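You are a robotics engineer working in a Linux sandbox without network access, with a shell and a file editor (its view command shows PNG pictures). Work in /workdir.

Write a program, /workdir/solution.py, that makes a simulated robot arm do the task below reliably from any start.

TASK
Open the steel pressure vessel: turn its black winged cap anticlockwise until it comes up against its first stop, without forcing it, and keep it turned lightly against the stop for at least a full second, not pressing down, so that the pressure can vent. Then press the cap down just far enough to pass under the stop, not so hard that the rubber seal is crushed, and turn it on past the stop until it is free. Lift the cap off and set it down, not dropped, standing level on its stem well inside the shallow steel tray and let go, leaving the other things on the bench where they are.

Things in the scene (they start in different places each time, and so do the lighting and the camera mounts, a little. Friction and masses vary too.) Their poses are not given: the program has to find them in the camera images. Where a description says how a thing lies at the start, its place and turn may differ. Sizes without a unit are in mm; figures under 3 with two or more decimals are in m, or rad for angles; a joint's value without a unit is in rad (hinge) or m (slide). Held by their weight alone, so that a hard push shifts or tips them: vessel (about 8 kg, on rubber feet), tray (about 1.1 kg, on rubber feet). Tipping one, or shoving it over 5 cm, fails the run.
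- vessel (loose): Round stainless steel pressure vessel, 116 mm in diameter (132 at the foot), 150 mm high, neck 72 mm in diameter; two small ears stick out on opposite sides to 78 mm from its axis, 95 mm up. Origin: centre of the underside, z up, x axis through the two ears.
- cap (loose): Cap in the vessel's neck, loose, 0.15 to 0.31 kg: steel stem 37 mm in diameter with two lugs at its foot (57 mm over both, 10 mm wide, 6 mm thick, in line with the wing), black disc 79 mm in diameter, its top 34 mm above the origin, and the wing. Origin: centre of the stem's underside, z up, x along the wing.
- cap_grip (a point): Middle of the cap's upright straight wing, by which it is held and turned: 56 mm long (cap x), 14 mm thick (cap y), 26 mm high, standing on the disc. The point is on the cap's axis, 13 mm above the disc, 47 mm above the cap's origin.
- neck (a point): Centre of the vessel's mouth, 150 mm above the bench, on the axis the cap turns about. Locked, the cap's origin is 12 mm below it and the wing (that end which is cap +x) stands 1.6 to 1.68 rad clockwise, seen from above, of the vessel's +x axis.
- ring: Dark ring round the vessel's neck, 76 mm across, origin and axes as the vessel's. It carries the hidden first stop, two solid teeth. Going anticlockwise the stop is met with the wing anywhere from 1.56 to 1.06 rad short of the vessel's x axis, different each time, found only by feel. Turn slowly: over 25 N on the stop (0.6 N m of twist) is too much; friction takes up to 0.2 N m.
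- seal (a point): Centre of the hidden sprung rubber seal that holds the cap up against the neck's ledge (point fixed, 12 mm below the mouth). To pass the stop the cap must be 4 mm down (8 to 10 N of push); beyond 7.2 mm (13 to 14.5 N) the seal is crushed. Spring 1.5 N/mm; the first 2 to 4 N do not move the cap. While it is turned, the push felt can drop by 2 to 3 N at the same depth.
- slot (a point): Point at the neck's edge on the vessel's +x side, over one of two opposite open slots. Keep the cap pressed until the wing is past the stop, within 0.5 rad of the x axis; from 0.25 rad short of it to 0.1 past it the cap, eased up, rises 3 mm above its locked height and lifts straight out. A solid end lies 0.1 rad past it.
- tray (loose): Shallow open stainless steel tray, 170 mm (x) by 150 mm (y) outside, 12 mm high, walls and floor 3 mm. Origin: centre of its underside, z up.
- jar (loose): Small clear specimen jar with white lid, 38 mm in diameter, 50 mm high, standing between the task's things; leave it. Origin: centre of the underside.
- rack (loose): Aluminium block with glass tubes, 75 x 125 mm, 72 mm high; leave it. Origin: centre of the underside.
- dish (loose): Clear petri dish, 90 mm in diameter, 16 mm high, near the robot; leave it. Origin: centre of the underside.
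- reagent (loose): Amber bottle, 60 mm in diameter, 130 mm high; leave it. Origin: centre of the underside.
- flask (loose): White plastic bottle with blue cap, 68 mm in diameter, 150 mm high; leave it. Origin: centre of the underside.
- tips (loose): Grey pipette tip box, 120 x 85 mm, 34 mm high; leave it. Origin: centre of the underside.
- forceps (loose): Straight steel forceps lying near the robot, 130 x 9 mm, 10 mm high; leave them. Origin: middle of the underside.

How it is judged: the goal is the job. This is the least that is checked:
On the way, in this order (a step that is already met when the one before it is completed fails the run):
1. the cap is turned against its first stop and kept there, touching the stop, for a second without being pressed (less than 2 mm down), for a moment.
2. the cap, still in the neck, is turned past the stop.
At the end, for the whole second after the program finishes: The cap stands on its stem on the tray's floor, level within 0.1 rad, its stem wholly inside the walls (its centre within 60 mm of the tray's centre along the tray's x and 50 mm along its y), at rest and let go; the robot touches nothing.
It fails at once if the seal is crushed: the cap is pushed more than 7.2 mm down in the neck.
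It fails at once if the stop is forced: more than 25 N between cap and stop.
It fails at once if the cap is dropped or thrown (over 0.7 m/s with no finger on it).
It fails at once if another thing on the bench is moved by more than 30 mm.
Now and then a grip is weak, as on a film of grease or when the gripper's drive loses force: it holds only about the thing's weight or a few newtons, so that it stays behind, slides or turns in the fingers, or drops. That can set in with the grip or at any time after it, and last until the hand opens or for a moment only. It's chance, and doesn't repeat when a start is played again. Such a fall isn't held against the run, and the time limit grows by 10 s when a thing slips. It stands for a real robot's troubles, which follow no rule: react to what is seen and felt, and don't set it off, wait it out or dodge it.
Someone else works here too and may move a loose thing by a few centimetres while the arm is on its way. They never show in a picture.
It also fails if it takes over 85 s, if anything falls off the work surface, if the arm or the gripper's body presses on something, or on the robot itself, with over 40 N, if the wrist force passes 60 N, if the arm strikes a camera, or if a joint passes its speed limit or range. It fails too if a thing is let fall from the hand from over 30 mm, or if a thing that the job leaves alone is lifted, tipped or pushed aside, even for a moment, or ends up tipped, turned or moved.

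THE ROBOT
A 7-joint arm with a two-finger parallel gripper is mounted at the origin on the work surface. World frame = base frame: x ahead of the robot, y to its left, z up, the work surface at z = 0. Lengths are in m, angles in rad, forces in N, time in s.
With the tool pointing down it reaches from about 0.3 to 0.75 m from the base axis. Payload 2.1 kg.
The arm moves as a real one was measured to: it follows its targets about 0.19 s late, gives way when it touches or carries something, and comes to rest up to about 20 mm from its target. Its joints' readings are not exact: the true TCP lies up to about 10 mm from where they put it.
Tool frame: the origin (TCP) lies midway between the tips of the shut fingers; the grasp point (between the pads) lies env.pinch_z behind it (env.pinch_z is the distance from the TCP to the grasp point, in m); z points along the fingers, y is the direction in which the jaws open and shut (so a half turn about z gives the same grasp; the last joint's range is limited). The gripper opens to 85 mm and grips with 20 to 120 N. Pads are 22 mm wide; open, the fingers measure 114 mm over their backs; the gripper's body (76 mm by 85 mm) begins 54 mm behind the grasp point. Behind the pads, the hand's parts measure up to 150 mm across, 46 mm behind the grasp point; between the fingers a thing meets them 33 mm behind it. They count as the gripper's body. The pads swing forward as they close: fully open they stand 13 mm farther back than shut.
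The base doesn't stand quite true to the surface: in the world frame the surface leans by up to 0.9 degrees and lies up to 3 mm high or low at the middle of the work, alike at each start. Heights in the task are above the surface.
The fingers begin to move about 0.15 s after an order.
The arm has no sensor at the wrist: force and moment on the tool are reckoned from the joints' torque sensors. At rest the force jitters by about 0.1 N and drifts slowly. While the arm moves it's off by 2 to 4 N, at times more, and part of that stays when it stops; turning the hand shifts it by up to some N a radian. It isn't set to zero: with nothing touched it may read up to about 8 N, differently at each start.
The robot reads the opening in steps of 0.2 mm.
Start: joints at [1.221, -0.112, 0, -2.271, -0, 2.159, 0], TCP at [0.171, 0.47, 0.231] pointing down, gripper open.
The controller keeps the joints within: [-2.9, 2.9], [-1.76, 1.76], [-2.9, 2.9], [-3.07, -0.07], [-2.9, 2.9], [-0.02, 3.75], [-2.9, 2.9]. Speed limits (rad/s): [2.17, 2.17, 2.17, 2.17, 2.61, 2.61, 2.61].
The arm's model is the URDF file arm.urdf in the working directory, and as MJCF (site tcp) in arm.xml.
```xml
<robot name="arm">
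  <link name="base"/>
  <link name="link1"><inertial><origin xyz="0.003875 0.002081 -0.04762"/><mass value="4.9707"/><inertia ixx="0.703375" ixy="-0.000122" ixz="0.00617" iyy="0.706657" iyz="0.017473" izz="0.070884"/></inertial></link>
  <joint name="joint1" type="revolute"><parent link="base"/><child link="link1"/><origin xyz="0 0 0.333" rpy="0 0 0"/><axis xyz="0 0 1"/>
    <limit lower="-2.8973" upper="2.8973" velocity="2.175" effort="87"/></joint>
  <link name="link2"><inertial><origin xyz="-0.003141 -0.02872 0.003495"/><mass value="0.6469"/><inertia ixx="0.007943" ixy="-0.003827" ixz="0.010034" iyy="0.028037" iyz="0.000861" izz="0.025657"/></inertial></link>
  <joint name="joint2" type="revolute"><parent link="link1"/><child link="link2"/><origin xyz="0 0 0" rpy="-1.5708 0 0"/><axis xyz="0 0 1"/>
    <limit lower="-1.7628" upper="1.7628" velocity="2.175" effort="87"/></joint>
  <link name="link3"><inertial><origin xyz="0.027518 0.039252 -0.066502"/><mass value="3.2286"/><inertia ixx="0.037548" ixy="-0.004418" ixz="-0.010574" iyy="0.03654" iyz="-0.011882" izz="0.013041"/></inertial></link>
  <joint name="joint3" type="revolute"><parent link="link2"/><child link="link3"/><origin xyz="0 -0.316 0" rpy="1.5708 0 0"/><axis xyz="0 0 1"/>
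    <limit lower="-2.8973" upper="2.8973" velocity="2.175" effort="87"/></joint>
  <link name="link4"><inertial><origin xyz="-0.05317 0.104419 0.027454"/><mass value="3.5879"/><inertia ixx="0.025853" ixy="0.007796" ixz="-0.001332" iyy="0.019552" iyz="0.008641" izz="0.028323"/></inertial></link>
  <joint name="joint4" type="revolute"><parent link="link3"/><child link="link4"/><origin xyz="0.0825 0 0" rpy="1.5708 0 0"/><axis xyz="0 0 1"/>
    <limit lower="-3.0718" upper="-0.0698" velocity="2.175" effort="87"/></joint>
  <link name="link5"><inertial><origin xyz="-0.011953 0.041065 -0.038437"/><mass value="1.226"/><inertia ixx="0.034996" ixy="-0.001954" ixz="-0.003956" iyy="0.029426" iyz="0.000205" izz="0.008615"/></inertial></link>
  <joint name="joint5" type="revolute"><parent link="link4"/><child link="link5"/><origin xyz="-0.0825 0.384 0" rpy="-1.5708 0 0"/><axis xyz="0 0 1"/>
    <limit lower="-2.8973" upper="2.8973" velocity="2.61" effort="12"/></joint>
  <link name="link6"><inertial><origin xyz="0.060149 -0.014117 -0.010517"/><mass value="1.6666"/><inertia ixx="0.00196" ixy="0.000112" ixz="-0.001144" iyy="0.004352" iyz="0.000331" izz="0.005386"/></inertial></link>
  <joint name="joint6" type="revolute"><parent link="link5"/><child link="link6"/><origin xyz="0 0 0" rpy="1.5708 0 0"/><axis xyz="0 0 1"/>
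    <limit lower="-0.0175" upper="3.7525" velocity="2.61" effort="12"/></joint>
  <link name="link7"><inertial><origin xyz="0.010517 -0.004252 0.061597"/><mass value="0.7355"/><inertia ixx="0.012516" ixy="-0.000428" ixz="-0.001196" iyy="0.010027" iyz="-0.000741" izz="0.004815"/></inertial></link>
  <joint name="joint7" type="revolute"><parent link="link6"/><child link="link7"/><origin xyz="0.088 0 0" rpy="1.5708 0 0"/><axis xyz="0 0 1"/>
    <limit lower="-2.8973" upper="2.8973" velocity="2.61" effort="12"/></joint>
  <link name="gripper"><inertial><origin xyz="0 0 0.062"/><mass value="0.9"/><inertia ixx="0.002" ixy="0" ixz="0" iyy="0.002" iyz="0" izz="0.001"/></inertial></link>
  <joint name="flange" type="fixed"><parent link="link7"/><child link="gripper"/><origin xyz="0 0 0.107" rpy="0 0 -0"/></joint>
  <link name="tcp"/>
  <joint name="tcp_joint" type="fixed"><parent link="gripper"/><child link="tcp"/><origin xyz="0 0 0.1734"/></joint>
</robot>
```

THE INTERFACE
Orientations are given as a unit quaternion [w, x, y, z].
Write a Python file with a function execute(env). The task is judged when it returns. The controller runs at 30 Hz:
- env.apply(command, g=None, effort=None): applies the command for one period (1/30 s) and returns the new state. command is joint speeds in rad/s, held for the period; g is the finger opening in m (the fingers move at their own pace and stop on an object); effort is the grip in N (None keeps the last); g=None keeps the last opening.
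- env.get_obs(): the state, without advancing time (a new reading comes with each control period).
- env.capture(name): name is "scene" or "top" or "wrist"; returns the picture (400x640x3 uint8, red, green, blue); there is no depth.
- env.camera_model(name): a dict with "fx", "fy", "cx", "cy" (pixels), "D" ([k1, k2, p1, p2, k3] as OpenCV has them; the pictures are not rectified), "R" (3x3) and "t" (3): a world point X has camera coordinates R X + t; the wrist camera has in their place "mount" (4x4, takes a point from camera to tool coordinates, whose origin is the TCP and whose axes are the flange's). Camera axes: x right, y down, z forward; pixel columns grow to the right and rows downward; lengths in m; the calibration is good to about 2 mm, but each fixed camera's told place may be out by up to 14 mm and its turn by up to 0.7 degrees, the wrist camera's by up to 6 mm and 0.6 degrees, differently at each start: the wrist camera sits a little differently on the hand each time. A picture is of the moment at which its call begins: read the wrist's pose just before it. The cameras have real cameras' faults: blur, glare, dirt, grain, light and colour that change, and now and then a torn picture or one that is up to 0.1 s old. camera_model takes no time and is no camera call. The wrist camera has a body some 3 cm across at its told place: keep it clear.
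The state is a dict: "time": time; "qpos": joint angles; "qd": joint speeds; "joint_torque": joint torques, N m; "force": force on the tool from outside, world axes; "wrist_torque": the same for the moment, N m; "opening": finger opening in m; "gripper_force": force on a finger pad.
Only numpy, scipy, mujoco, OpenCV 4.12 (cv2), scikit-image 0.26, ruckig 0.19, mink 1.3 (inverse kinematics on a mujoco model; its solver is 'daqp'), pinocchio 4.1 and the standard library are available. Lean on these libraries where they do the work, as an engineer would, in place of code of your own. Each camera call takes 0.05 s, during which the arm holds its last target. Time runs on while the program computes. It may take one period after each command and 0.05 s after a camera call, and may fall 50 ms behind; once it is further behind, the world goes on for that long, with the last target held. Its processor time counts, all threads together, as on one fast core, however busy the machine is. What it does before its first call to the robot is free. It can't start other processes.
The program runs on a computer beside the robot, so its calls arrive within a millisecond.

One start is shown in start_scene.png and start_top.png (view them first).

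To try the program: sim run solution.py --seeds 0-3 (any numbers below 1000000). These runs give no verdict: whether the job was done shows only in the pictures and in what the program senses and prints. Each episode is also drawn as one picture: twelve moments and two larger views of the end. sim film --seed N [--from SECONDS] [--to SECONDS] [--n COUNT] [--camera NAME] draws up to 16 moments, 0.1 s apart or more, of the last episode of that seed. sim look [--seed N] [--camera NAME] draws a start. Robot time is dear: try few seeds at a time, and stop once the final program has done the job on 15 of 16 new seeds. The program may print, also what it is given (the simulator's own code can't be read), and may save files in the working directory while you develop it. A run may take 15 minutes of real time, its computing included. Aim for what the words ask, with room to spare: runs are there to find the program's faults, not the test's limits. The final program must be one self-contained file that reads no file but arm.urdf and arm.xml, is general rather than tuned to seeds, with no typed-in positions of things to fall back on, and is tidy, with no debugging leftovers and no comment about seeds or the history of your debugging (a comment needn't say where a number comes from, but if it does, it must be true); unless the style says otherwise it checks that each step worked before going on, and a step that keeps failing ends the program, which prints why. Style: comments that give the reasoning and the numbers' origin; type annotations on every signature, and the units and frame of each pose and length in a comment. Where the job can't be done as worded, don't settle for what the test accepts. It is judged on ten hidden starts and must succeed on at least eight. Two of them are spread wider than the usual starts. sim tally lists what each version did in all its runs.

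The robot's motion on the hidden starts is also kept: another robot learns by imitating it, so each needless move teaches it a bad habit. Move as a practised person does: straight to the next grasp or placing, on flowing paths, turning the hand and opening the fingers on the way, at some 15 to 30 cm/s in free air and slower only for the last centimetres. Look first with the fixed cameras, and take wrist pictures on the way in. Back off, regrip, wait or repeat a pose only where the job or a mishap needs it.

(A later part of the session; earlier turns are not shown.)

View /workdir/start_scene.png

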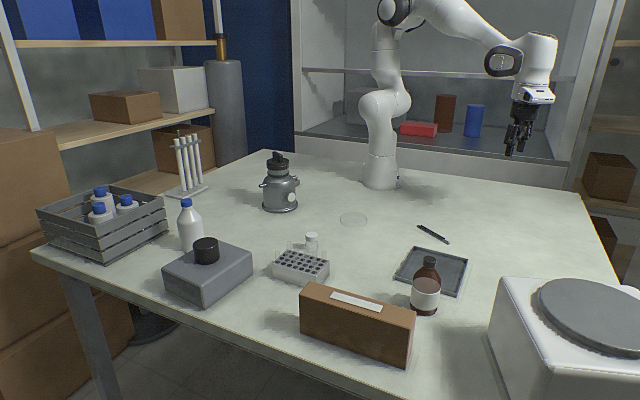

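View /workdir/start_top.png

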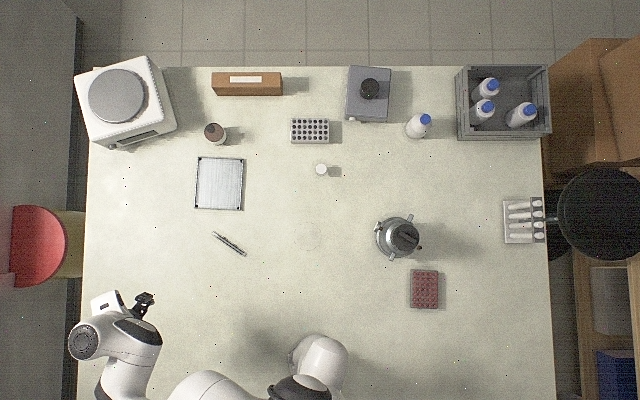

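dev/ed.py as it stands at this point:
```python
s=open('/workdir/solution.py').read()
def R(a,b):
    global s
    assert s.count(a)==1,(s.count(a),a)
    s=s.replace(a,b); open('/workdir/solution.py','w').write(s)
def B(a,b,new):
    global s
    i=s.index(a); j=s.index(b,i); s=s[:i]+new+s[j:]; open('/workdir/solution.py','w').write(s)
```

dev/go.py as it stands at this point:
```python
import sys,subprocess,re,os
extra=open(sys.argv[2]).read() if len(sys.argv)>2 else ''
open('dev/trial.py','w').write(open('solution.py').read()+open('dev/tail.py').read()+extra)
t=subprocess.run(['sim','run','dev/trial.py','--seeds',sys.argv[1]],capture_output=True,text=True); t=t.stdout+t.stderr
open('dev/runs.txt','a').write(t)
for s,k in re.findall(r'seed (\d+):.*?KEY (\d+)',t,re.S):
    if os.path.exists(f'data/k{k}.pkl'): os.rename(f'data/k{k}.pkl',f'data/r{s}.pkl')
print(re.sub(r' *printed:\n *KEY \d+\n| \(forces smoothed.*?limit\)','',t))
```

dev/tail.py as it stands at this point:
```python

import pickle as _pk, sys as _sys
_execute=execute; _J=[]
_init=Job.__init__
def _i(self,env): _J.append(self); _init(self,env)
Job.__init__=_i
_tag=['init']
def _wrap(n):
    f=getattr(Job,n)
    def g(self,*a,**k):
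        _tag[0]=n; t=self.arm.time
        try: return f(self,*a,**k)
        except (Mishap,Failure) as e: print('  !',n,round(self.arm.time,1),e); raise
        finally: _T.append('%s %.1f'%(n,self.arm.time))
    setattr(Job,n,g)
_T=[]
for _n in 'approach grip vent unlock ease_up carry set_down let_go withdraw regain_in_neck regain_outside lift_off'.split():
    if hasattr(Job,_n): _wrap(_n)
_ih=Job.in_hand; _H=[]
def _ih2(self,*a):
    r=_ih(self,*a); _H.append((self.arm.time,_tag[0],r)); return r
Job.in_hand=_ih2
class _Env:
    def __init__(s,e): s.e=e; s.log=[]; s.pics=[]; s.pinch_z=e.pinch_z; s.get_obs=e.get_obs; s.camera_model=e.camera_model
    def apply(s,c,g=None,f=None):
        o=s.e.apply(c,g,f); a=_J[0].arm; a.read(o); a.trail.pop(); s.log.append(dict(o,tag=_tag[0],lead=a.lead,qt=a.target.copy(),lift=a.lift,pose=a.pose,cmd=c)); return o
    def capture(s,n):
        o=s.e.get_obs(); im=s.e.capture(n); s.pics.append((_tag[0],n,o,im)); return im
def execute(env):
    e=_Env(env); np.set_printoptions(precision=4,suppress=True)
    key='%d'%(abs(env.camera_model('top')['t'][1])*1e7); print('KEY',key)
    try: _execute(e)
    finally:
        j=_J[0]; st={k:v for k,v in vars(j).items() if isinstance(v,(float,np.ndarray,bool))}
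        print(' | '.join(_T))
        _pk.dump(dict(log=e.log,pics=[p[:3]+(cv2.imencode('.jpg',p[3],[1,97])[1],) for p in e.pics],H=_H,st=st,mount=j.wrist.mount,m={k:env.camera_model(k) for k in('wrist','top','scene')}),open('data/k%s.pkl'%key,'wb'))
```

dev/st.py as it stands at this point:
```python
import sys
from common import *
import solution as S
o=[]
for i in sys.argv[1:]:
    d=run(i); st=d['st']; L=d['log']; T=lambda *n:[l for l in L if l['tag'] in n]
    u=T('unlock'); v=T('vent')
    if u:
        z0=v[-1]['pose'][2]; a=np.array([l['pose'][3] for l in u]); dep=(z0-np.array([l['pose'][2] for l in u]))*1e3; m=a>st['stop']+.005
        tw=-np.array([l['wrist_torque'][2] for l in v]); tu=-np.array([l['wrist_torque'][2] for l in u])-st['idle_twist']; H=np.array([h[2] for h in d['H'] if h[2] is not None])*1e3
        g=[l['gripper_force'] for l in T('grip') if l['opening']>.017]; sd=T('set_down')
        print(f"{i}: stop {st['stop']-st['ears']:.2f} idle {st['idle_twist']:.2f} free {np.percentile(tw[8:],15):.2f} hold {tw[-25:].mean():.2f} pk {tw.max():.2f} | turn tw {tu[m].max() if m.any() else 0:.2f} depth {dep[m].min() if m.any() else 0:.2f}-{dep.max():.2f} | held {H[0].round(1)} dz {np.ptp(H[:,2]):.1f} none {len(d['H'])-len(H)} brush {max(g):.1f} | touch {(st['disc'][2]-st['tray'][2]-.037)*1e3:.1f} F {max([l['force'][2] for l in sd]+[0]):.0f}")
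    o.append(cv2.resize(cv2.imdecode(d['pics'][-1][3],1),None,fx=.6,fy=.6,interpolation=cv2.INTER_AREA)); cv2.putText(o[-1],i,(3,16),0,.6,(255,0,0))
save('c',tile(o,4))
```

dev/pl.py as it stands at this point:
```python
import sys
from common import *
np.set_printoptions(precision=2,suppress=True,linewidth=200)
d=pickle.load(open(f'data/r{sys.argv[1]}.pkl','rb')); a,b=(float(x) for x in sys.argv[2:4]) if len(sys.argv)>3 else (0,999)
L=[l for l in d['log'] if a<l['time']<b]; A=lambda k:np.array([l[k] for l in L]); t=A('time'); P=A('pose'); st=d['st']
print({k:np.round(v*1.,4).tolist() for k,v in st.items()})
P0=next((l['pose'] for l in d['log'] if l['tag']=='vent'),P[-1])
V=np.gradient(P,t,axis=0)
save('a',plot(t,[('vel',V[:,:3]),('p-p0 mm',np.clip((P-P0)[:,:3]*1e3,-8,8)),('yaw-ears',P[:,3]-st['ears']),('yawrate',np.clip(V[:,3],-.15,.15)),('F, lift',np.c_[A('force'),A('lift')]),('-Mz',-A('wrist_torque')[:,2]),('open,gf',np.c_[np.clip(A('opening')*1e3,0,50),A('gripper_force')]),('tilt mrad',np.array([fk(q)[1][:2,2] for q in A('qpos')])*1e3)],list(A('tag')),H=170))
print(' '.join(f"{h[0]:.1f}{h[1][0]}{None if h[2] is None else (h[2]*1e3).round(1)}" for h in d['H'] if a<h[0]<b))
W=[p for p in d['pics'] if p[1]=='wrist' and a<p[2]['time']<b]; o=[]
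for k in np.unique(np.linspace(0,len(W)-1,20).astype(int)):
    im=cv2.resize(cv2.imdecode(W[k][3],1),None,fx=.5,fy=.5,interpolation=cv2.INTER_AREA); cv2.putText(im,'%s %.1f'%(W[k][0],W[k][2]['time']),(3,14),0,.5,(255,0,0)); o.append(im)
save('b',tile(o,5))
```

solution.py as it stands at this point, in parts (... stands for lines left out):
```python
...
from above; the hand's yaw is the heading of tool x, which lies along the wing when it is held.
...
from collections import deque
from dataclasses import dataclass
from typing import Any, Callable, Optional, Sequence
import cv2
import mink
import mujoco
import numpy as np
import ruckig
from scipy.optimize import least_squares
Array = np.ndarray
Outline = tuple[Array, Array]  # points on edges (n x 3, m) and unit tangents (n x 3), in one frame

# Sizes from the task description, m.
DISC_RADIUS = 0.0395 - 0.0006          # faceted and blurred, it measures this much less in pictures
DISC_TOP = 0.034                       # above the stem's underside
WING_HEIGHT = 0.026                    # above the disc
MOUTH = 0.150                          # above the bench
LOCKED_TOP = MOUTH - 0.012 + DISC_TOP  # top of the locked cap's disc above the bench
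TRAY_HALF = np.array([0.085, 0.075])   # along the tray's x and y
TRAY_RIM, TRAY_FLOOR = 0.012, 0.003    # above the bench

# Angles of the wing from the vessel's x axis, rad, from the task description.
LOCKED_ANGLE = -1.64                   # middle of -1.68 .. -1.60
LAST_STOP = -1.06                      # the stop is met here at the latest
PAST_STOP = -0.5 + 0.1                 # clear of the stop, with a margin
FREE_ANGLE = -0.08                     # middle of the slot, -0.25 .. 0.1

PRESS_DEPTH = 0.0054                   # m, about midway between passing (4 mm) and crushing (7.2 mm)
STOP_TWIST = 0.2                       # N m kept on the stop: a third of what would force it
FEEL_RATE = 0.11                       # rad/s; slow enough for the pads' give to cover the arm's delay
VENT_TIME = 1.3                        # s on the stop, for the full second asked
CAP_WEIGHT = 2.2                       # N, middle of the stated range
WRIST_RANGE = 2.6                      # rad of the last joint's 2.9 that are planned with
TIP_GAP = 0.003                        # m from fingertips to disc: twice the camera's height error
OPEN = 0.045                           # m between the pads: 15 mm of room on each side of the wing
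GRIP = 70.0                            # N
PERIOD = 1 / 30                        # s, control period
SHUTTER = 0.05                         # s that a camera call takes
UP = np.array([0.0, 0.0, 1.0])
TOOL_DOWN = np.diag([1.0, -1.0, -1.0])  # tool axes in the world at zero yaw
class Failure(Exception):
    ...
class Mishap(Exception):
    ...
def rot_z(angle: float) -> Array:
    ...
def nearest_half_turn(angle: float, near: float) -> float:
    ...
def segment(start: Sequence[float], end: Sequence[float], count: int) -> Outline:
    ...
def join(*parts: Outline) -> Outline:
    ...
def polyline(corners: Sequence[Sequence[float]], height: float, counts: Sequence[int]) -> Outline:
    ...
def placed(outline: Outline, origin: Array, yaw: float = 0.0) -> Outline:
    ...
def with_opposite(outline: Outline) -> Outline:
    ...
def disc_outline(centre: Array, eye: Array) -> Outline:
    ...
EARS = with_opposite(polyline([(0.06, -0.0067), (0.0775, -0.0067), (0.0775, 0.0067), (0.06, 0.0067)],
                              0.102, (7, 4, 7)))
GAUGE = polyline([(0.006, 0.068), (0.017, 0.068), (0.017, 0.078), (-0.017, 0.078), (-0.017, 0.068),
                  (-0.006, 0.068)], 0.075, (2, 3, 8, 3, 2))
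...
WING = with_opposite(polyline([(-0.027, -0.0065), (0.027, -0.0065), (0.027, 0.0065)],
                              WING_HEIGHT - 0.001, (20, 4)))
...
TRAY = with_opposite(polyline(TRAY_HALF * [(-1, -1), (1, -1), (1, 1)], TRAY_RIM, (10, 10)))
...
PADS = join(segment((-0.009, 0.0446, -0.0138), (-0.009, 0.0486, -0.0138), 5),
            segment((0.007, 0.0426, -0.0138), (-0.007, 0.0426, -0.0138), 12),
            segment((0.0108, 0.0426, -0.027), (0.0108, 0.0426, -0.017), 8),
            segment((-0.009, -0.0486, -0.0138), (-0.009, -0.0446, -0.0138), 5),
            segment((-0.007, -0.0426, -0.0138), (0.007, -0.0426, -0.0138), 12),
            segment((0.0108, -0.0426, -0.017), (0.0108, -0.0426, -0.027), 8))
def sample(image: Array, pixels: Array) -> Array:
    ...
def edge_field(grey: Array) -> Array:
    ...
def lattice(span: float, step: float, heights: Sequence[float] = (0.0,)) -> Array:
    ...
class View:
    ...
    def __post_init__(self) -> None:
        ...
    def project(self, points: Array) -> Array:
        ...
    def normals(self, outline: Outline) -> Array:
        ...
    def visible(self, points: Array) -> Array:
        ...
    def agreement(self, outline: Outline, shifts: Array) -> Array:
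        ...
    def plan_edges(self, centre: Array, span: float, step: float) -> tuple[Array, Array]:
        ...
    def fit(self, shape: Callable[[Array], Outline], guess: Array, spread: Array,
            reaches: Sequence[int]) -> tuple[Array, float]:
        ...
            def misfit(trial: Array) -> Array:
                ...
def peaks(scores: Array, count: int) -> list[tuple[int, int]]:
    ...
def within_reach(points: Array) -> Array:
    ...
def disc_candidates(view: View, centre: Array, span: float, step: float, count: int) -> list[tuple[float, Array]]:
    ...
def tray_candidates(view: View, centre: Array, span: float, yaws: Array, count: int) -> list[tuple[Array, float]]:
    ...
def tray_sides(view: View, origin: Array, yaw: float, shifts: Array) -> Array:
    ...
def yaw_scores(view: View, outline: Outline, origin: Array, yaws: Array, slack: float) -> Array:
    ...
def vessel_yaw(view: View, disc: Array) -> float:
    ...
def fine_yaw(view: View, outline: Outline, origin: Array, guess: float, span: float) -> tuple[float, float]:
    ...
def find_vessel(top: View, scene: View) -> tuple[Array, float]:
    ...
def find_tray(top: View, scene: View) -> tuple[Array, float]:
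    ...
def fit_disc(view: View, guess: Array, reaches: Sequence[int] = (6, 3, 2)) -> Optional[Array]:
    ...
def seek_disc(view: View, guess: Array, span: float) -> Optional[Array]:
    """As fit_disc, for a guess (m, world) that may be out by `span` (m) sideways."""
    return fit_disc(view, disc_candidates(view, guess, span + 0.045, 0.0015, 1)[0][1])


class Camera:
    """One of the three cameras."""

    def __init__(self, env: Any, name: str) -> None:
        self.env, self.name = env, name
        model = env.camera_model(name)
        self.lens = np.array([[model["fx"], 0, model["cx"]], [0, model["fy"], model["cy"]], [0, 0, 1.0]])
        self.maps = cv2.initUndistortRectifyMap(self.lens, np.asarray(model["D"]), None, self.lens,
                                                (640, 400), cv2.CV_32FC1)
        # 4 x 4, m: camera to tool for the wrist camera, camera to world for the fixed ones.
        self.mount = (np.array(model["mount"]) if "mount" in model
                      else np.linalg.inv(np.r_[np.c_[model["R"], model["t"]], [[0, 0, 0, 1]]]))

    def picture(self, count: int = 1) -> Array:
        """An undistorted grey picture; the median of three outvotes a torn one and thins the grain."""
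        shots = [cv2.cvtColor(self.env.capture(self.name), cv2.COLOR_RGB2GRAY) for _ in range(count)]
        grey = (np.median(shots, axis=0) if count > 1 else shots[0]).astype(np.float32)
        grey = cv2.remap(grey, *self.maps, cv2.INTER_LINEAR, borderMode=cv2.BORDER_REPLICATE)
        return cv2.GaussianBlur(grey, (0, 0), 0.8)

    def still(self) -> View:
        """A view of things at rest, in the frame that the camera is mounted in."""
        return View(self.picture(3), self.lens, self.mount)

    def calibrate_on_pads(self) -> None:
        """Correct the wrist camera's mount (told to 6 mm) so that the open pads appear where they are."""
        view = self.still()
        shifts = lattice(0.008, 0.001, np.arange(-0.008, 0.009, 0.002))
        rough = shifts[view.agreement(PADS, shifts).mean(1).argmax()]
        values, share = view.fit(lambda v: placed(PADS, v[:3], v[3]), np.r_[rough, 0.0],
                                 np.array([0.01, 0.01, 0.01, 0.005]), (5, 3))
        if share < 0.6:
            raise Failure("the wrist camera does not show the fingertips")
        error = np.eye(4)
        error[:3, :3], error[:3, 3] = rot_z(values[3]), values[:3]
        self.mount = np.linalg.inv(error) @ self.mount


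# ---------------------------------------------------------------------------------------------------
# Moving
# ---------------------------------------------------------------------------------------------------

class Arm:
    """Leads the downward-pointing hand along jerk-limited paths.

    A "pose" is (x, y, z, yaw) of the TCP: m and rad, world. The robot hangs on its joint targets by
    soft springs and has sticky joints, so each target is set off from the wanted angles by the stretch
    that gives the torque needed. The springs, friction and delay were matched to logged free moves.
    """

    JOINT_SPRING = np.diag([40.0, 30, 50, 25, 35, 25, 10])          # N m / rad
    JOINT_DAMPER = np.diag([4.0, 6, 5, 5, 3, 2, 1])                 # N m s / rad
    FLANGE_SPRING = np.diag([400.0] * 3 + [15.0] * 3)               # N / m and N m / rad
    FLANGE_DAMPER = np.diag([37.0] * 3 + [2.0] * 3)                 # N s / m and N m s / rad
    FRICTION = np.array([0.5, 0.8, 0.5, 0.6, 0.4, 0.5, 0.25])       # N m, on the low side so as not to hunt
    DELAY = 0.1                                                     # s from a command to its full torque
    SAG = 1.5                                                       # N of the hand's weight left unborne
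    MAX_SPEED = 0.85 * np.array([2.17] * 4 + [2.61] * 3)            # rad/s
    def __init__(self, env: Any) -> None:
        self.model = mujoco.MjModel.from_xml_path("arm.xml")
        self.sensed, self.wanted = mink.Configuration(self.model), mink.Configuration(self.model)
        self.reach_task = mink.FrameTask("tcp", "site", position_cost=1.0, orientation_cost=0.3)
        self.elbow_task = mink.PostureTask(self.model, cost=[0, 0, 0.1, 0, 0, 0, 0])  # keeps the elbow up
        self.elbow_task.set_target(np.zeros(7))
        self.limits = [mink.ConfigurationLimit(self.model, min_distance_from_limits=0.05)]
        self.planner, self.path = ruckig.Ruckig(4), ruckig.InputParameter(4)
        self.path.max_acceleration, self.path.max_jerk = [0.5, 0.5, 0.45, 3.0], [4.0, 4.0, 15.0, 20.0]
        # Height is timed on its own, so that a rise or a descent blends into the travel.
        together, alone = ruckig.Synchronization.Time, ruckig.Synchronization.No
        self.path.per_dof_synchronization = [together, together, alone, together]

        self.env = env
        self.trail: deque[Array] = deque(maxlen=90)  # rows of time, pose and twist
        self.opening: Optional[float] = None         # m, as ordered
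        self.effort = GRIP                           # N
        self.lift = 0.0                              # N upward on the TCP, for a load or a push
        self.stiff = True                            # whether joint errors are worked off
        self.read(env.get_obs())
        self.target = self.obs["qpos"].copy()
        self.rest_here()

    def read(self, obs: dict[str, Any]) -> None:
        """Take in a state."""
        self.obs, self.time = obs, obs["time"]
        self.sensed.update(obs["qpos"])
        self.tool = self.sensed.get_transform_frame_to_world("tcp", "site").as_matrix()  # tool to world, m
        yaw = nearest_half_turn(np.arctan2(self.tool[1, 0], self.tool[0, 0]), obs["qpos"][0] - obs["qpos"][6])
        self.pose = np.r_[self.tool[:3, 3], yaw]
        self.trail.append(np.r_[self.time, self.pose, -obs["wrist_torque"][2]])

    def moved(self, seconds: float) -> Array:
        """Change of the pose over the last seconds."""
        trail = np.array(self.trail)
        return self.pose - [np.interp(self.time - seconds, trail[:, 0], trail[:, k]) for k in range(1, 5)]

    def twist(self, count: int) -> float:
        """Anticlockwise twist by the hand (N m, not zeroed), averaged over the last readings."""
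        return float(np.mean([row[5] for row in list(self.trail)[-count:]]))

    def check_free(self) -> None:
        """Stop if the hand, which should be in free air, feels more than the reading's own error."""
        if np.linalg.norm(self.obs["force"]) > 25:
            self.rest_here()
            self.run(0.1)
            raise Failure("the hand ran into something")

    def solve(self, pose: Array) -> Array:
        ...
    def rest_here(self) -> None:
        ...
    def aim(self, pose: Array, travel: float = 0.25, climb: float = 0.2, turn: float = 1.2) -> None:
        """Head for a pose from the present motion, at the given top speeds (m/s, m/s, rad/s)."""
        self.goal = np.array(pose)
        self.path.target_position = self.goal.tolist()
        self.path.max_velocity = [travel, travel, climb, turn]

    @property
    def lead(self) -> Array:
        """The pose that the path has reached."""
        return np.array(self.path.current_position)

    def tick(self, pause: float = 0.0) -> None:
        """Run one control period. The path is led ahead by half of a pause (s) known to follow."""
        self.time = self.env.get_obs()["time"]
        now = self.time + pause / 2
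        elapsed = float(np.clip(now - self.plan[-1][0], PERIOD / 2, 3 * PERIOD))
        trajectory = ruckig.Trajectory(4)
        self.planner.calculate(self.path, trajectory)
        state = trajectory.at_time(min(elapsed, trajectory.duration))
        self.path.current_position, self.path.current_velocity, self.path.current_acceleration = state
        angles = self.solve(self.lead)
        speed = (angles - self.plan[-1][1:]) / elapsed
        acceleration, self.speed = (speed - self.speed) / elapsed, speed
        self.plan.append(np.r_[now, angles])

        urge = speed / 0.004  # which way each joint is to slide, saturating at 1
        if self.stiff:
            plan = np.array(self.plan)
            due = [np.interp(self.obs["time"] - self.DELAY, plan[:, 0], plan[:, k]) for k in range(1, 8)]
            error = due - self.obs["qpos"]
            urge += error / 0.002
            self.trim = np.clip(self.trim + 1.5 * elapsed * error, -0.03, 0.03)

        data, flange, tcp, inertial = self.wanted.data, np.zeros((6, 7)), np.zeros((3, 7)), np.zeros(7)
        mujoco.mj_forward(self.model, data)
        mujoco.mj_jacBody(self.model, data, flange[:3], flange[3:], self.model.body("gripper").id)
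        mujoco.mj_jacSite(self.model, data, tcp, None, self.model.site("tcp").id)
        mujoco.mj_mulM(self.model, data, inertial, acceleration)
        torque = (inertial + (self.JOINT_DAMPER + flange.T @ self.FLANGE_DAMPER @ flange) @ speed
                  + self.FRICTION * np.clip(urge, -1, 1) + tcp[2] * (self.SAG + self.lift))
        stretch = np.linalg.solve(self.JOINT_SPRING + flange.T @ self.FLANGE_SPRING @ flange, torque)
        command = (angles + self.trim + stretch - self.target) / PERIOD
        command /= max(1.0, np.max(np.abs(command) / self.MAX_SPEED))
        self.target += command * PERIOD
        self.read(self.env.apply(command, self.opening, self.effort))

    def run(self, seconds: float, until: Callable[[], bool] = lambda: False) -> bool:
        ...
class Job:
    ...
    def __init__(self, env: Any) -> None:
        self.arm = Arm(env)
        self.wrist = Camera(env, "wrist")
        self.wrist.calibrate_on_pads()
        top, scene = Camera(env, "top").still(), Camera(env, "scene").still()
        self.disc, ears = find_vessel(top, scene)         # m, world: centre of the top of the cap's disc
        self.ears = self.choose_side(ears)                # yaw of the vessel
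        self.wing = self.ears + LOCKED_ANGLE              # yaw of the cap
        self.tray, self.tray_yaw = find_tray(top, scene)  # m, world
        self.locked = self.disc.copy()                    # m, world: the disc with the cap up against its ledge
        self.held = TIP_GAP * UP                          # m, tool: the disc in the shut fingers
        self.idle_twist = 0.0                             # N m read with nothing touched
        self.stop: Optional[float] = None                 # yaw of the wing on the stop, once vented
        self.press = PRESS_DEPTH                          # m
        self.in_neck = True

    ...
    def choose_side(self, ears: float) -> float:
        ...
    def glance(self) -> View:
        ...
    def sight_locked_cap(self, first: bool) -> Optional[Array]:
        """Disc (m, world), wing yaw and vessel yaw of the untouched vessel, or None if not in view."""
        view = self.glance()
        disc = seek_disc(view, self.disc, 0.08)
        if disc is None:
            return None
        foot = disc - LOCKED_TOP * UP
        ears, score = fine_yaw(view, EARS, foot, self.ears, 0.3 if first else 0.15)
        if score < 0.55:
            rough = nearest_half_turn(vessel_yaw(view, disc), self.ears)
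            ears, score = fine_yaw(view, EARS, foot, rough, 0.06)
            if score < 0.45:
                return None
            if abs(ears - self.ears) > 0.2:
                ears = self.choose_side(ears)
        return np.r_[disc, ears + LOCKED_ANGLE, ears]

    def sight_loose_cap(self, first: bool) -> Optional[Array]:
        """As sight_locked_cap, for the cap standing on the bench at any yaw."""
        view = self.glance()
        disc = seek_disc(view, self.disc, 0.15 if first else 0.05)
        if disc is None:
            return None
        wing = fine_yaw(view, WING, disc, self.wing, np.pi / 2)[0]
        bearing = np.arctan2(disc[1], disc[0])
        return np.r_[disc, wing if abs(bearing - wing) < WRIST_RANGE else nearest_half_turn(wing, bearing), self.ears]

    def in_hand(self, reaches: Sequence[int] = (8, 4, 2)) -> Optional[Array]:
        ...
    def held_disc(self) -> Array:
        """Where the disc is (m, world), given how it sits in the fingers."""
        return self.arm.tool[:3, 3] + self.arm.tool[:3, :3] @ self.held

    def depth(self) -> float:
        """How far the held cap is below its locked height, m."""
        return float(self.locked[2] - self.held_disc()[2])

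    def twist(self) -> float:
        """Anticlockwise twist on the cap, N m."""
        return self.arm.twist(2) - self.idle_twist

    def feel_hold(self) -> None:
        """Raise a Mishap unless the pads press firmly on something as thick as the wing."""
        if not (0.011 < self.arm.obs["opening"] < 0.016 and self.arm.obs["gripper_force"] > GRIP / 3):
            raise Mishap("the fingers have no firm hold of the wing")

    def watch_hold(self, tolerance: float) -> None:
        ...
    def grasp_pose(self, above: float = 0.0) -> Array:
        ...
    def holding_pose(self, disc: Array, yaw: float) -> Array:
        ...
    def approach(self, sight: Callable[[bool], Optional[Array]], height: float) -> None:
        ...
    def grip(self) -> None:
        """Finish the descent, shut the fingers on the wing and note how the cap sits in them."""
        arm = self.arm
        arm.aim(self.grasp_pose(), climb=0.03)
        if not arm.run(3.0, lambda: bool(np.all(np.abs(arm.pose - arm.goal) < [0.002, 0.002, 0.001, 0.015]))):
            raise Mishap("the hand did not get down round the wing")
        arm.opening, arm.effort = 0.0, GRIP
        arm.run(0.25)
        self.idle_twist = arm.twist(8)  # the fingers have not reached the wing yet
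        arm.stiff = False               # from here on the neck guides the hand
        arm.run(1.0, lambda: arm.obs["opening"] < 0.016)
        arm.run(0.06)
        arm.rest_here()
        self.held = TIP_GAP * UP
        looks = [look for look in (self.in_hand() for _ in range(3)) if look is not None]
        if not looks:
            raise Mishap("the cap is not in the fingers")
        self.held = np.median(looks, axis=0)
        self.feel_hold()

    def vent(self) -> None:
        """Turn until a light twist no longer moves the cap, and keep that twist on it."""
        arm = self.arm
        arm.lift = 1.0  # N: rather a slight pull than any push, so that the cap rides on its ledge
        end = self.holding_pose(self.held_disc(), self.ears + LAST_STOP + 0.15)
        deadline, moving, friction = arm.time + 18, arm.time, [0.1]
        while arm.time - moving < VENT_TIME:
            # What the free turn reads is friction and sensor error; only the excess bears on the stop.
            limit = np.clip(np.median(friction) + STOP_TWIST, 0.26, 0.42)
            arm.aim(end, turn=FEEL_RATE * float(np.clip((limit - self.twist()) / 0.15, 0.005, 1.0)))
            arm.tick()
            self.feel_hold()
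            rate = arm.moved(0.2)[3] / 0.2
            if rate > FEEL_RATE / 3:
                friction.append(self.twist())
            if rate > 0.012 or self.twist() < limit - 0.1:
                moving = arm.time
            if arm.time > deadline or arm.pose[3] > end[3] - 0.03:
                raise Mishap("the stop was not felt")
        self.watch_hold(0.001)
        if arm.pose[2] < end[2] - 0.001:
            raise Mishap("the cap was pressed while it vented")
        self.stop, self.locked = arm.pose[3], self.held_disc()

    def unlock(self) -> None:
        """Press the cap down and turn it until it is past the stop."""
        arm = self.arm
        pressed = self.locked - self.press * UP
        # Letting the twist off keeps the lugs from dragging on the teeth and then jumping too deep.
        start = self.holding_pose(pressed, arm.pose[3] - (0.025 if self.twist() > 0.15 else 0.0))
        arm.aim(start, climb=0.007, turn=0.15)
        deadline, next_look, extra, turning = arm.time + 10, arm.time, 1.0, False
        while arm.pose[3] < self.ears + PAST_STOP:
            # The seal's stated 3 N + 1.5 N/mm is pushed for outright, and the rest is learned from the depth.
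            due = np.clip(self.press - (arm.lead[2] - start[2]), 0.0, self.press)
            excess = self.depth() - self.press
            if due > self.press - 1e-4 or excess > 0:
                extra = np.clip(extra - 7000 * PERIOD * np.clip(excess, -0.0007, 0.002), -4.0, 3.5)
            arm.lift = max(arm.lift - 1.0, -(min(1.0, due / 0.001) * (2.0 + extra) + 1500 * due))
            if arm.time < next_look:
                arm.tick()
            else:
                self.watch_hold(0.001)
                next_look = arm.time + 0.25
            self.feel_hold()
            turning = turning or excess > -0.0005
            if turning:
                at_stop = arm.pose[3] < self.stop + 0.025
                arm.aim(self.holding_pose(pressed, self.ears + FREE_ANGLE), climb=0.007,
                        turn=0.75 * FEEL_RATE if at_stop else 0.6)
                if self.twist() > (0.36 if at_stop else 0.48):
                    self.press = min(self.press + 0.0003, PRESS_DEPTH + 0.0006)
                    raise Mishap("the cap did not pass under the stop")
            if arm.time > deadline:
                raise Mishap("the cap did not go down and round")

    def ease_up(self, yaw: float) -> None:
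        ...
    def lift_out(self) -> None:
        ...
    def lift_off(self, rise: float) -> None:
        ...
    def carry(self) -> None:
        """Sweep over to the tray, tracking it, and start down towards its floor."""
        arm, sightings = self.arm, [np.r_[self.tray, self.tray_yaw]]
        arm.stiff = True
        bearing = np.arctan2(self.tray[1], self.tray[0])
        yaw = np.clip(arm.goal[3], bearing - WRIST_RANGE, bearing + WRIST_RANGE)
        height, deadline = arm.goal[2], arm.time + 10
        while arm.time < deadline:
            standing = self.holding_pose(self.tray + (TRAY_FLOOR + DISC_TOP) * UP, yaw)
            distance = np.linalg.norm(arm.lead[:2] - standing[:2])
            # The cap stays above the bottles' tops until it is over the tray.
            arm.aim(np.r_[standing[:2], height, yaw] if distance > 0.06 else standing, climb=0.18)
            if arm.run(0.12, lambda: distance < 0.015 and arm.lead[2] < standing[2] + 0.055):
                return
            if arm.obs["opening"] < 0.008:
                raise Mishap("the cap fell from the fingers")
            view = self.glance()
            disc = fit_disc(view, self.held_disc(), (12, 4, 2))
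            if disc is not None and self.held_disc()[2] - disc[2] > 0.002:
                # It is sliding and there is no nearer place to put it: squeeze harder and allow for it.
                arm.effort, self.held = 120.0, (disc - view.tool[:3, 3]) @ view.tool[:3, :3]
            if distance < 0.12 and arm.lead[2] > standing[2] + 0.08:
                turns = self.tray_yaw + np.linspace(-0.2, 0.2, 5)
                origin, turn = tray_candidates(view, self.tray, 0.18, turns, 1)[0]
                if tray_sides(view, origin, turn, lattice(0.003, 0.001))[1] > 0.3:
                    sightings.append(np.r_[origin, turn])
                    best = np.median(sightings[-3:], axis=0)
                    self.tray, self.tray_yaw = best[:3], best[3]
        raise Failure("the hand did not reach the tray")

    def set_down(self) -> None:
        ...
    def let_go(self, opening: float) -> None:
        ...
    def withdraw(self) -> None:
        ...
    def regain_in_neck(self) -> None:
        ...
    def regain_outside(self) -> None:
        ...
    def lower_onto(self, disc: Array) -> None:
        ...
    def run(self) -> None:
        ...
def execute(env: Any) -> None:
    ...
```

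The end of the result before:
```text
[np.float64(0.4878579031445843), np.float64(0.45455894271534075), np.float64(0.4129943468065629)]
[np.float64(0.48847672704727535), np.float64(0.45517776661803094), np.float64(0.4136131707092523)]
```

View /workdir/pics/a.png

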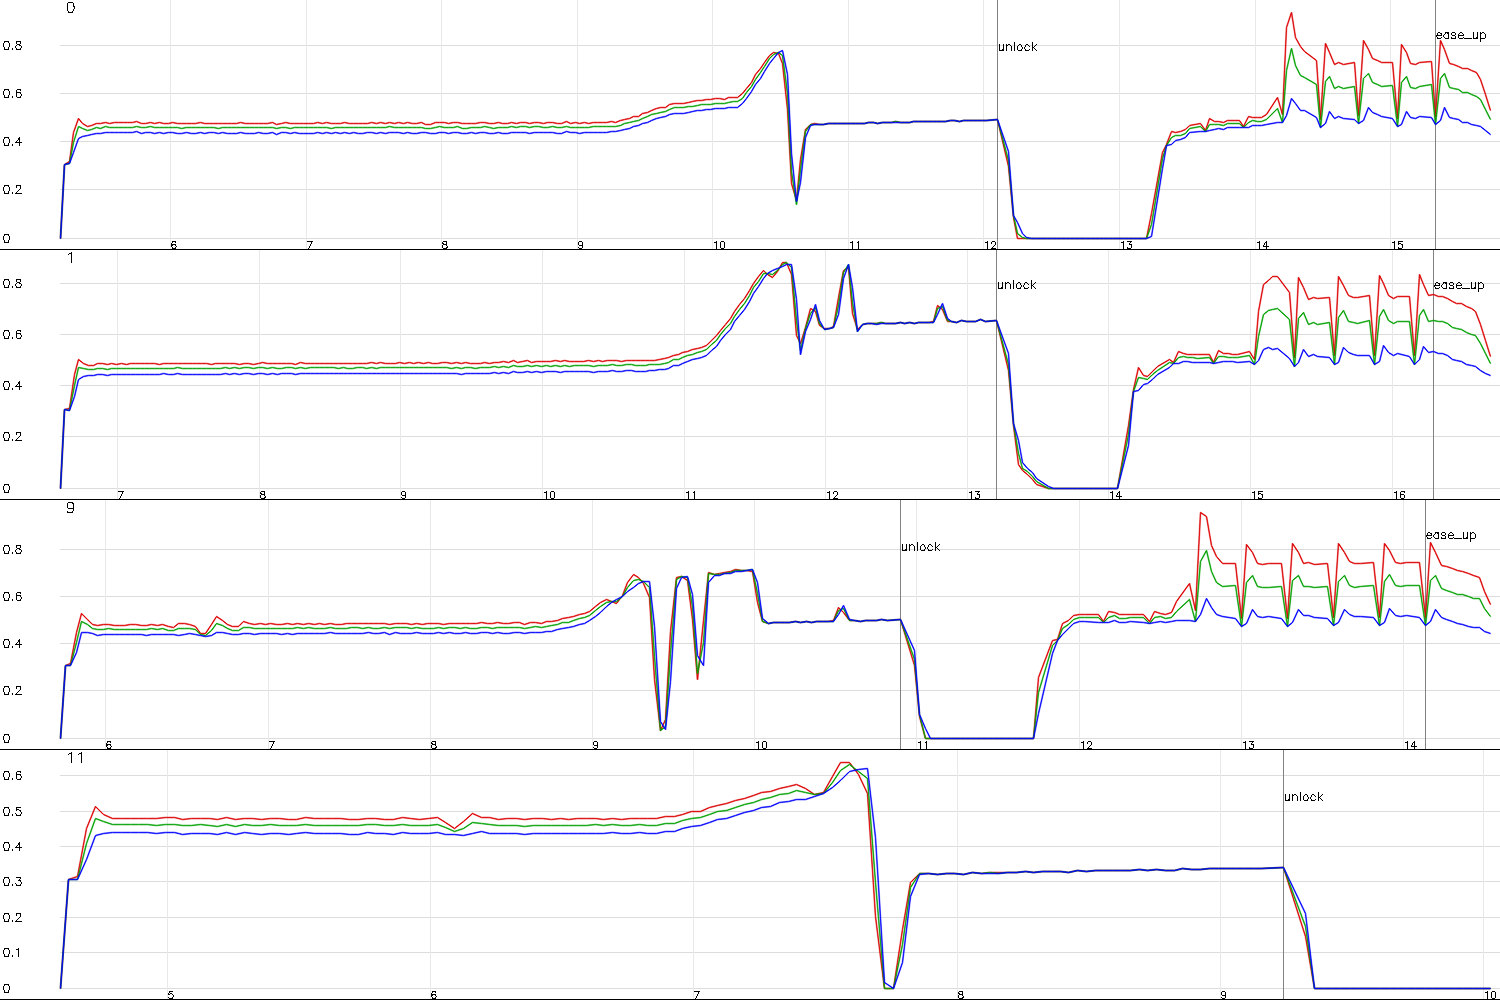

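```bash
cd /workdir; python3 - <<'E'
import sys; sys.path.insert(0,'dev')
from ed import R,B
R("DELAY = 0.1                                                     # s from a command to its full torque","DELAY = 0.115                                                   # s by which the hand trails its path")
R("self.pose, -obs[\"wrist_torque\"][2]])","self.pose])")
R("deque(maxlen=90)  # rows of time, pose and twist","deque(maxlen=15)  # rows of time and sensed pose")
B("    def twist(self, count","    def check_free",'''    def due(self) -> Array:
        """The joint angles that the arm should have reached by the latest reading."""
        return interp_rows(self.plan, self.obs["time"] - self.DELAY)

    def twist(self) -> float:
        """Twist (N m) of the yielding hand as it turns anticlockwise, from how far it trails its path.

        The moment reading wanders by 0.25 N m while the hand turns; this is steady to about 0.01.
        """
        behind = self.due() - self.obs["qpos"]
        spring = self.JOINT_SPRING[6, 6] * -behind[6] + self.FLANGE_SPRING[5, 5] * (behind[0] + behind[2] - behind[6])
        return float(spring + self.FRICTION[6] - self.WRIST_FRICTION)

''')
R("""        behind = self.due() - self.obs["qpos"]
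        spring""","""        behind = self.due() + self.trim - self.obs["qpos"]
        spring""")
R("    DELAY = ","    WRIST_FRICTION = 0.39                                           # N m, all of the last joint's friction\n    DELAY = ")
R("""        trail = np.array(self.trail)
        return self.pose - [np.interp(self.time - seconds, trail[:, 0], trail[:, k]) for k in range(1, 5)]
""","""        return self.pose - interp_rows(self.trail, self.time - seconds)
""")
R("class Arm:",'''def interp_rows(rows: Sequence[Array], time: float) -> Array:
    """Interpolate between rows that each begin with their time (s)."""
    times, *columns = np.transpose(rows)
    return np.array([np.interp(time, times, column) for column in columns])


class Arm:''')
B("            plan = np.array(self.plan)","            urge += ",'            error = self.due() - self.obs["qpos"]\n')
B("        trajectory = ruckig.Trajectory(4)\n        self.planner","        angles = self.solve(self.lead)","        self.advance(elapsed)\n")
R("    def tick(self",'''    def advance(self, seconds: float) -> None:
        """Move the path on towards the goal."""
        path, trajectory = self.path, ruckig.Trajectory(4)
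        together, alone = ruckig.Synchronization.Time, ruckig.Synchronization.No
        # Height is timed on its own, so that a rise or a descent blends into the travel. Timing the
        # rest together can fail numerically when next to nothing of the way is left.
        for timing in ([together, together, alone, together], [alone] * 4):
            path.per_dof_synchronization = timing
            try:
                self.planner.calculate(path, trajectory)
            except (ruckig.RuckigError, ValueError):
                continue
            state = np.round(trajectory.at_time(min(seconds, trajectory.duration)), 8).tolist()
            path.current_position, path.current_velocity, path.current_acceleration = state
            return

    def tick(self''')
B("        # Height is timed on its own, so that a rise or a descent blends into the travel.\n","        self.env = env\n        self.trail","\n")
R("self.goal = np.array(pose)","self.goal = np.round(pose, 8)")
R("        self.idle_twist = 0.0                             # N m read with nothing touched\n","")
B("    def twist(self) -> float:\n        \"\"\"Anticlockwise twist on the cap","    def feel_hold","")
R("        self.idle_twist = arm.twist(8)  # the fingers have not reached the wing yet\n        arm.stiff = False               # from","        arm.stiff = False  # from")
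import ed; ed.s=ed.s.replace("self.twist()","arm.twist()")
R("# What the free turn reads is friction and sensor error; only","# What the free turn takes is friction; only")
R("STOP_TWIST, 0.26, 0.42","STOP_TWIST, 0.25, 0.42")
R("FEEL_RATE = 0.11 ","FEEL_RATE = 0.14 ")
R("self.stop + 0.025","self.stop + 0.035")
R("0.75 * FEEL_RATE if","0.1 if")
R("(0.36 if at_stop else 0.48)","(self.vent_twist + 0.05 if at_stop else 0.5)")
R("self.stop, self.locked = arm.pose[3], self.held_disc()","self.stop, self.vent_twist, self.locked = arm.pose[3], limit, self.held_disc()")
R("        self.press = PRESS_DEPTH   ","        self.vent_twist = 0.0                             # N m that held it there\n        self.press = PRESS_DEPTH   ")
R("standing[2] + 0.055):\n                return\n","standing[2] + 0.06):\n                return\n")
R("            view = self.glance()\n            disc = fit_disc(view, self.held_disc(), (12","            if arm.lead[2] < standing[2] + 0.09:  # a picture now would delay the braking\n                continue\n            view = self.glance()\n            disc = fit_disc(view, self.held_disc(), (12")
R("if distance < 0.12 and arm.lead[2] > standing[2] + 0.08:","if distance < 0.12:")
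R("TRAY_HALF = np","SLOT_RISE = 0.003                      # of the cap above its locked height, once in the slots\nTRAY_HALF = np")
E
sed -i 's/lift=a.lift,/lift=a.lift,tw=a.twist(),/' dev/tail.py
sed -i "s/tw=-np.array(\[l\['wrist_torque'\]\[2\] for l in v\]); tu=-np.array(\[l\['wrist_torque'\]\[2\] for l in u\])-st\['idle_twist'\]/tw=np.array([l['tw'] for l in v]); tu=np.array([l['tw'] for l in u])/; s/ idle {st\['idle_twist'\]:.2f}//" dev/st.py
sed -i "s/('-Mz',-A('wrist_torque')\[:,2\])/('-Mz,tw',np.c_[-A('wrist_torque')[:,2],np.clip(A('tw'),-.3,.7)])/" dev/pl.py
python3 dev/go.py 11,1,5,6; python3 dev/st.py 11 1 5 6; python3 dev/pl.py 11 >/dev/null
```

View /workdir/pics/a.png

```text
seed 11: ran (21.56 s, 0.47 s of it while the program computed)
  peaks: {'wrist_N': 11.62, 'joint_speed': 0.27}
      ! vent 4.6 the fingers have no firm hold of the wing
    Gripping again at 4.6 s: the fingers have no firm hold of the wing.
    The cap stands in the tray, 6 mm from its centre.
    approach 3.7 | grip 4.5 | vent 4.6 | let_go 4.9 | regain_in_neck 5.0 | grip 5.8 | vent 9.8 | unlock 13.3 | ease_up 13.7 | lift_off 14.3 | carry 17.6 | set_down 19.1 | let_go 19.3 | withdraw 20.3
seed 1: ran (23.52 s, 0.48 s of it while the program computed)
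  peaks: {'wrist_N': 12.19, 'joint_speed': 0.36}
    The cap stands in the tray, 5 mm from its centre.
    approach 5.8 | grip 6.7 | vent 12.2 | unlock 15.3 | ease_up 15.7 | lift_off 16.3 | carry 19.7 | set_down 21.0 | let_go 21.3 | withdraw 22.2
seed 5: ran (23.08 s, 0.45 s of it while the program computed)
  peaks: {'wrist_N': 11.42, 'joint_speed': 0.38}
    The cap stands in the tray, 2 mm from its centre.
    approach 5.4 | grip 6.4 | vent 11.5 | unlock 14.7 | ease_up 15.1 | lift_off 15.7 | carry 19.2 | set_down 20.6 | let_go 20.9 | withdraw 21.8
seed 6: ran (19.5 s, 0.48 s of it while the program computed)
  peaks: {'wrist_N': 10.71, 'joint_speed': 0.36}
    The cap stands in the tray, 5 mm from its centre.
    approach 4.9 | grip 5.8 | vent 8.8 | unlock 12.5 | ease_up 12.9 | lift_off 13.5 | carry 15.8 | set_down 17.0 | let_go 17.3 | withdraw 18.2
seed 1 drawn, picture: /workdir/pics/film_33_1.png
seed 5 drawn, picture: /workdir/pics/film_33_5.png
seed 6 drawn, picture: /workdir/pics/film_33_6.png
seed 11 drawn, picture: /workdir/pics/film_33_11.png
4 run

11: stop -1.33 free 0.02 hold 0.31 pk 0.32 | turn tw 0.12 depth 5.24-5.62 | held [0.1 0.1 4.9] dz 0.8 none 0 brush 0.0 | touch -0.4 F 2
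1: stop -1.12 free 0.03 hold 0.34 pk 0.35 | turn tw 0.17 depth 5.32-5.86 | held [-0.4  0.3  4.7] dz 0.3 none 0 brush 0.0 | touch -1.9 F 7
5: stop -1.18 free 0.03 hold 0.32 pk 0.33 | turn tw 0.17 depth 5.29-5.53 | held [-1.7  0.1  4. ] dz 0.4 none 0 brush 0.0 | touch -1.9 F 10
6: stop -1.48 free 0.02 hold 0.32 pk 0.32 | turn tw 0.16 depth 5.23-5.54 | held [-0.9  0.2  4.5] dz 0.3 none 0 brush 0.0 | touch 0.2 F 10
```

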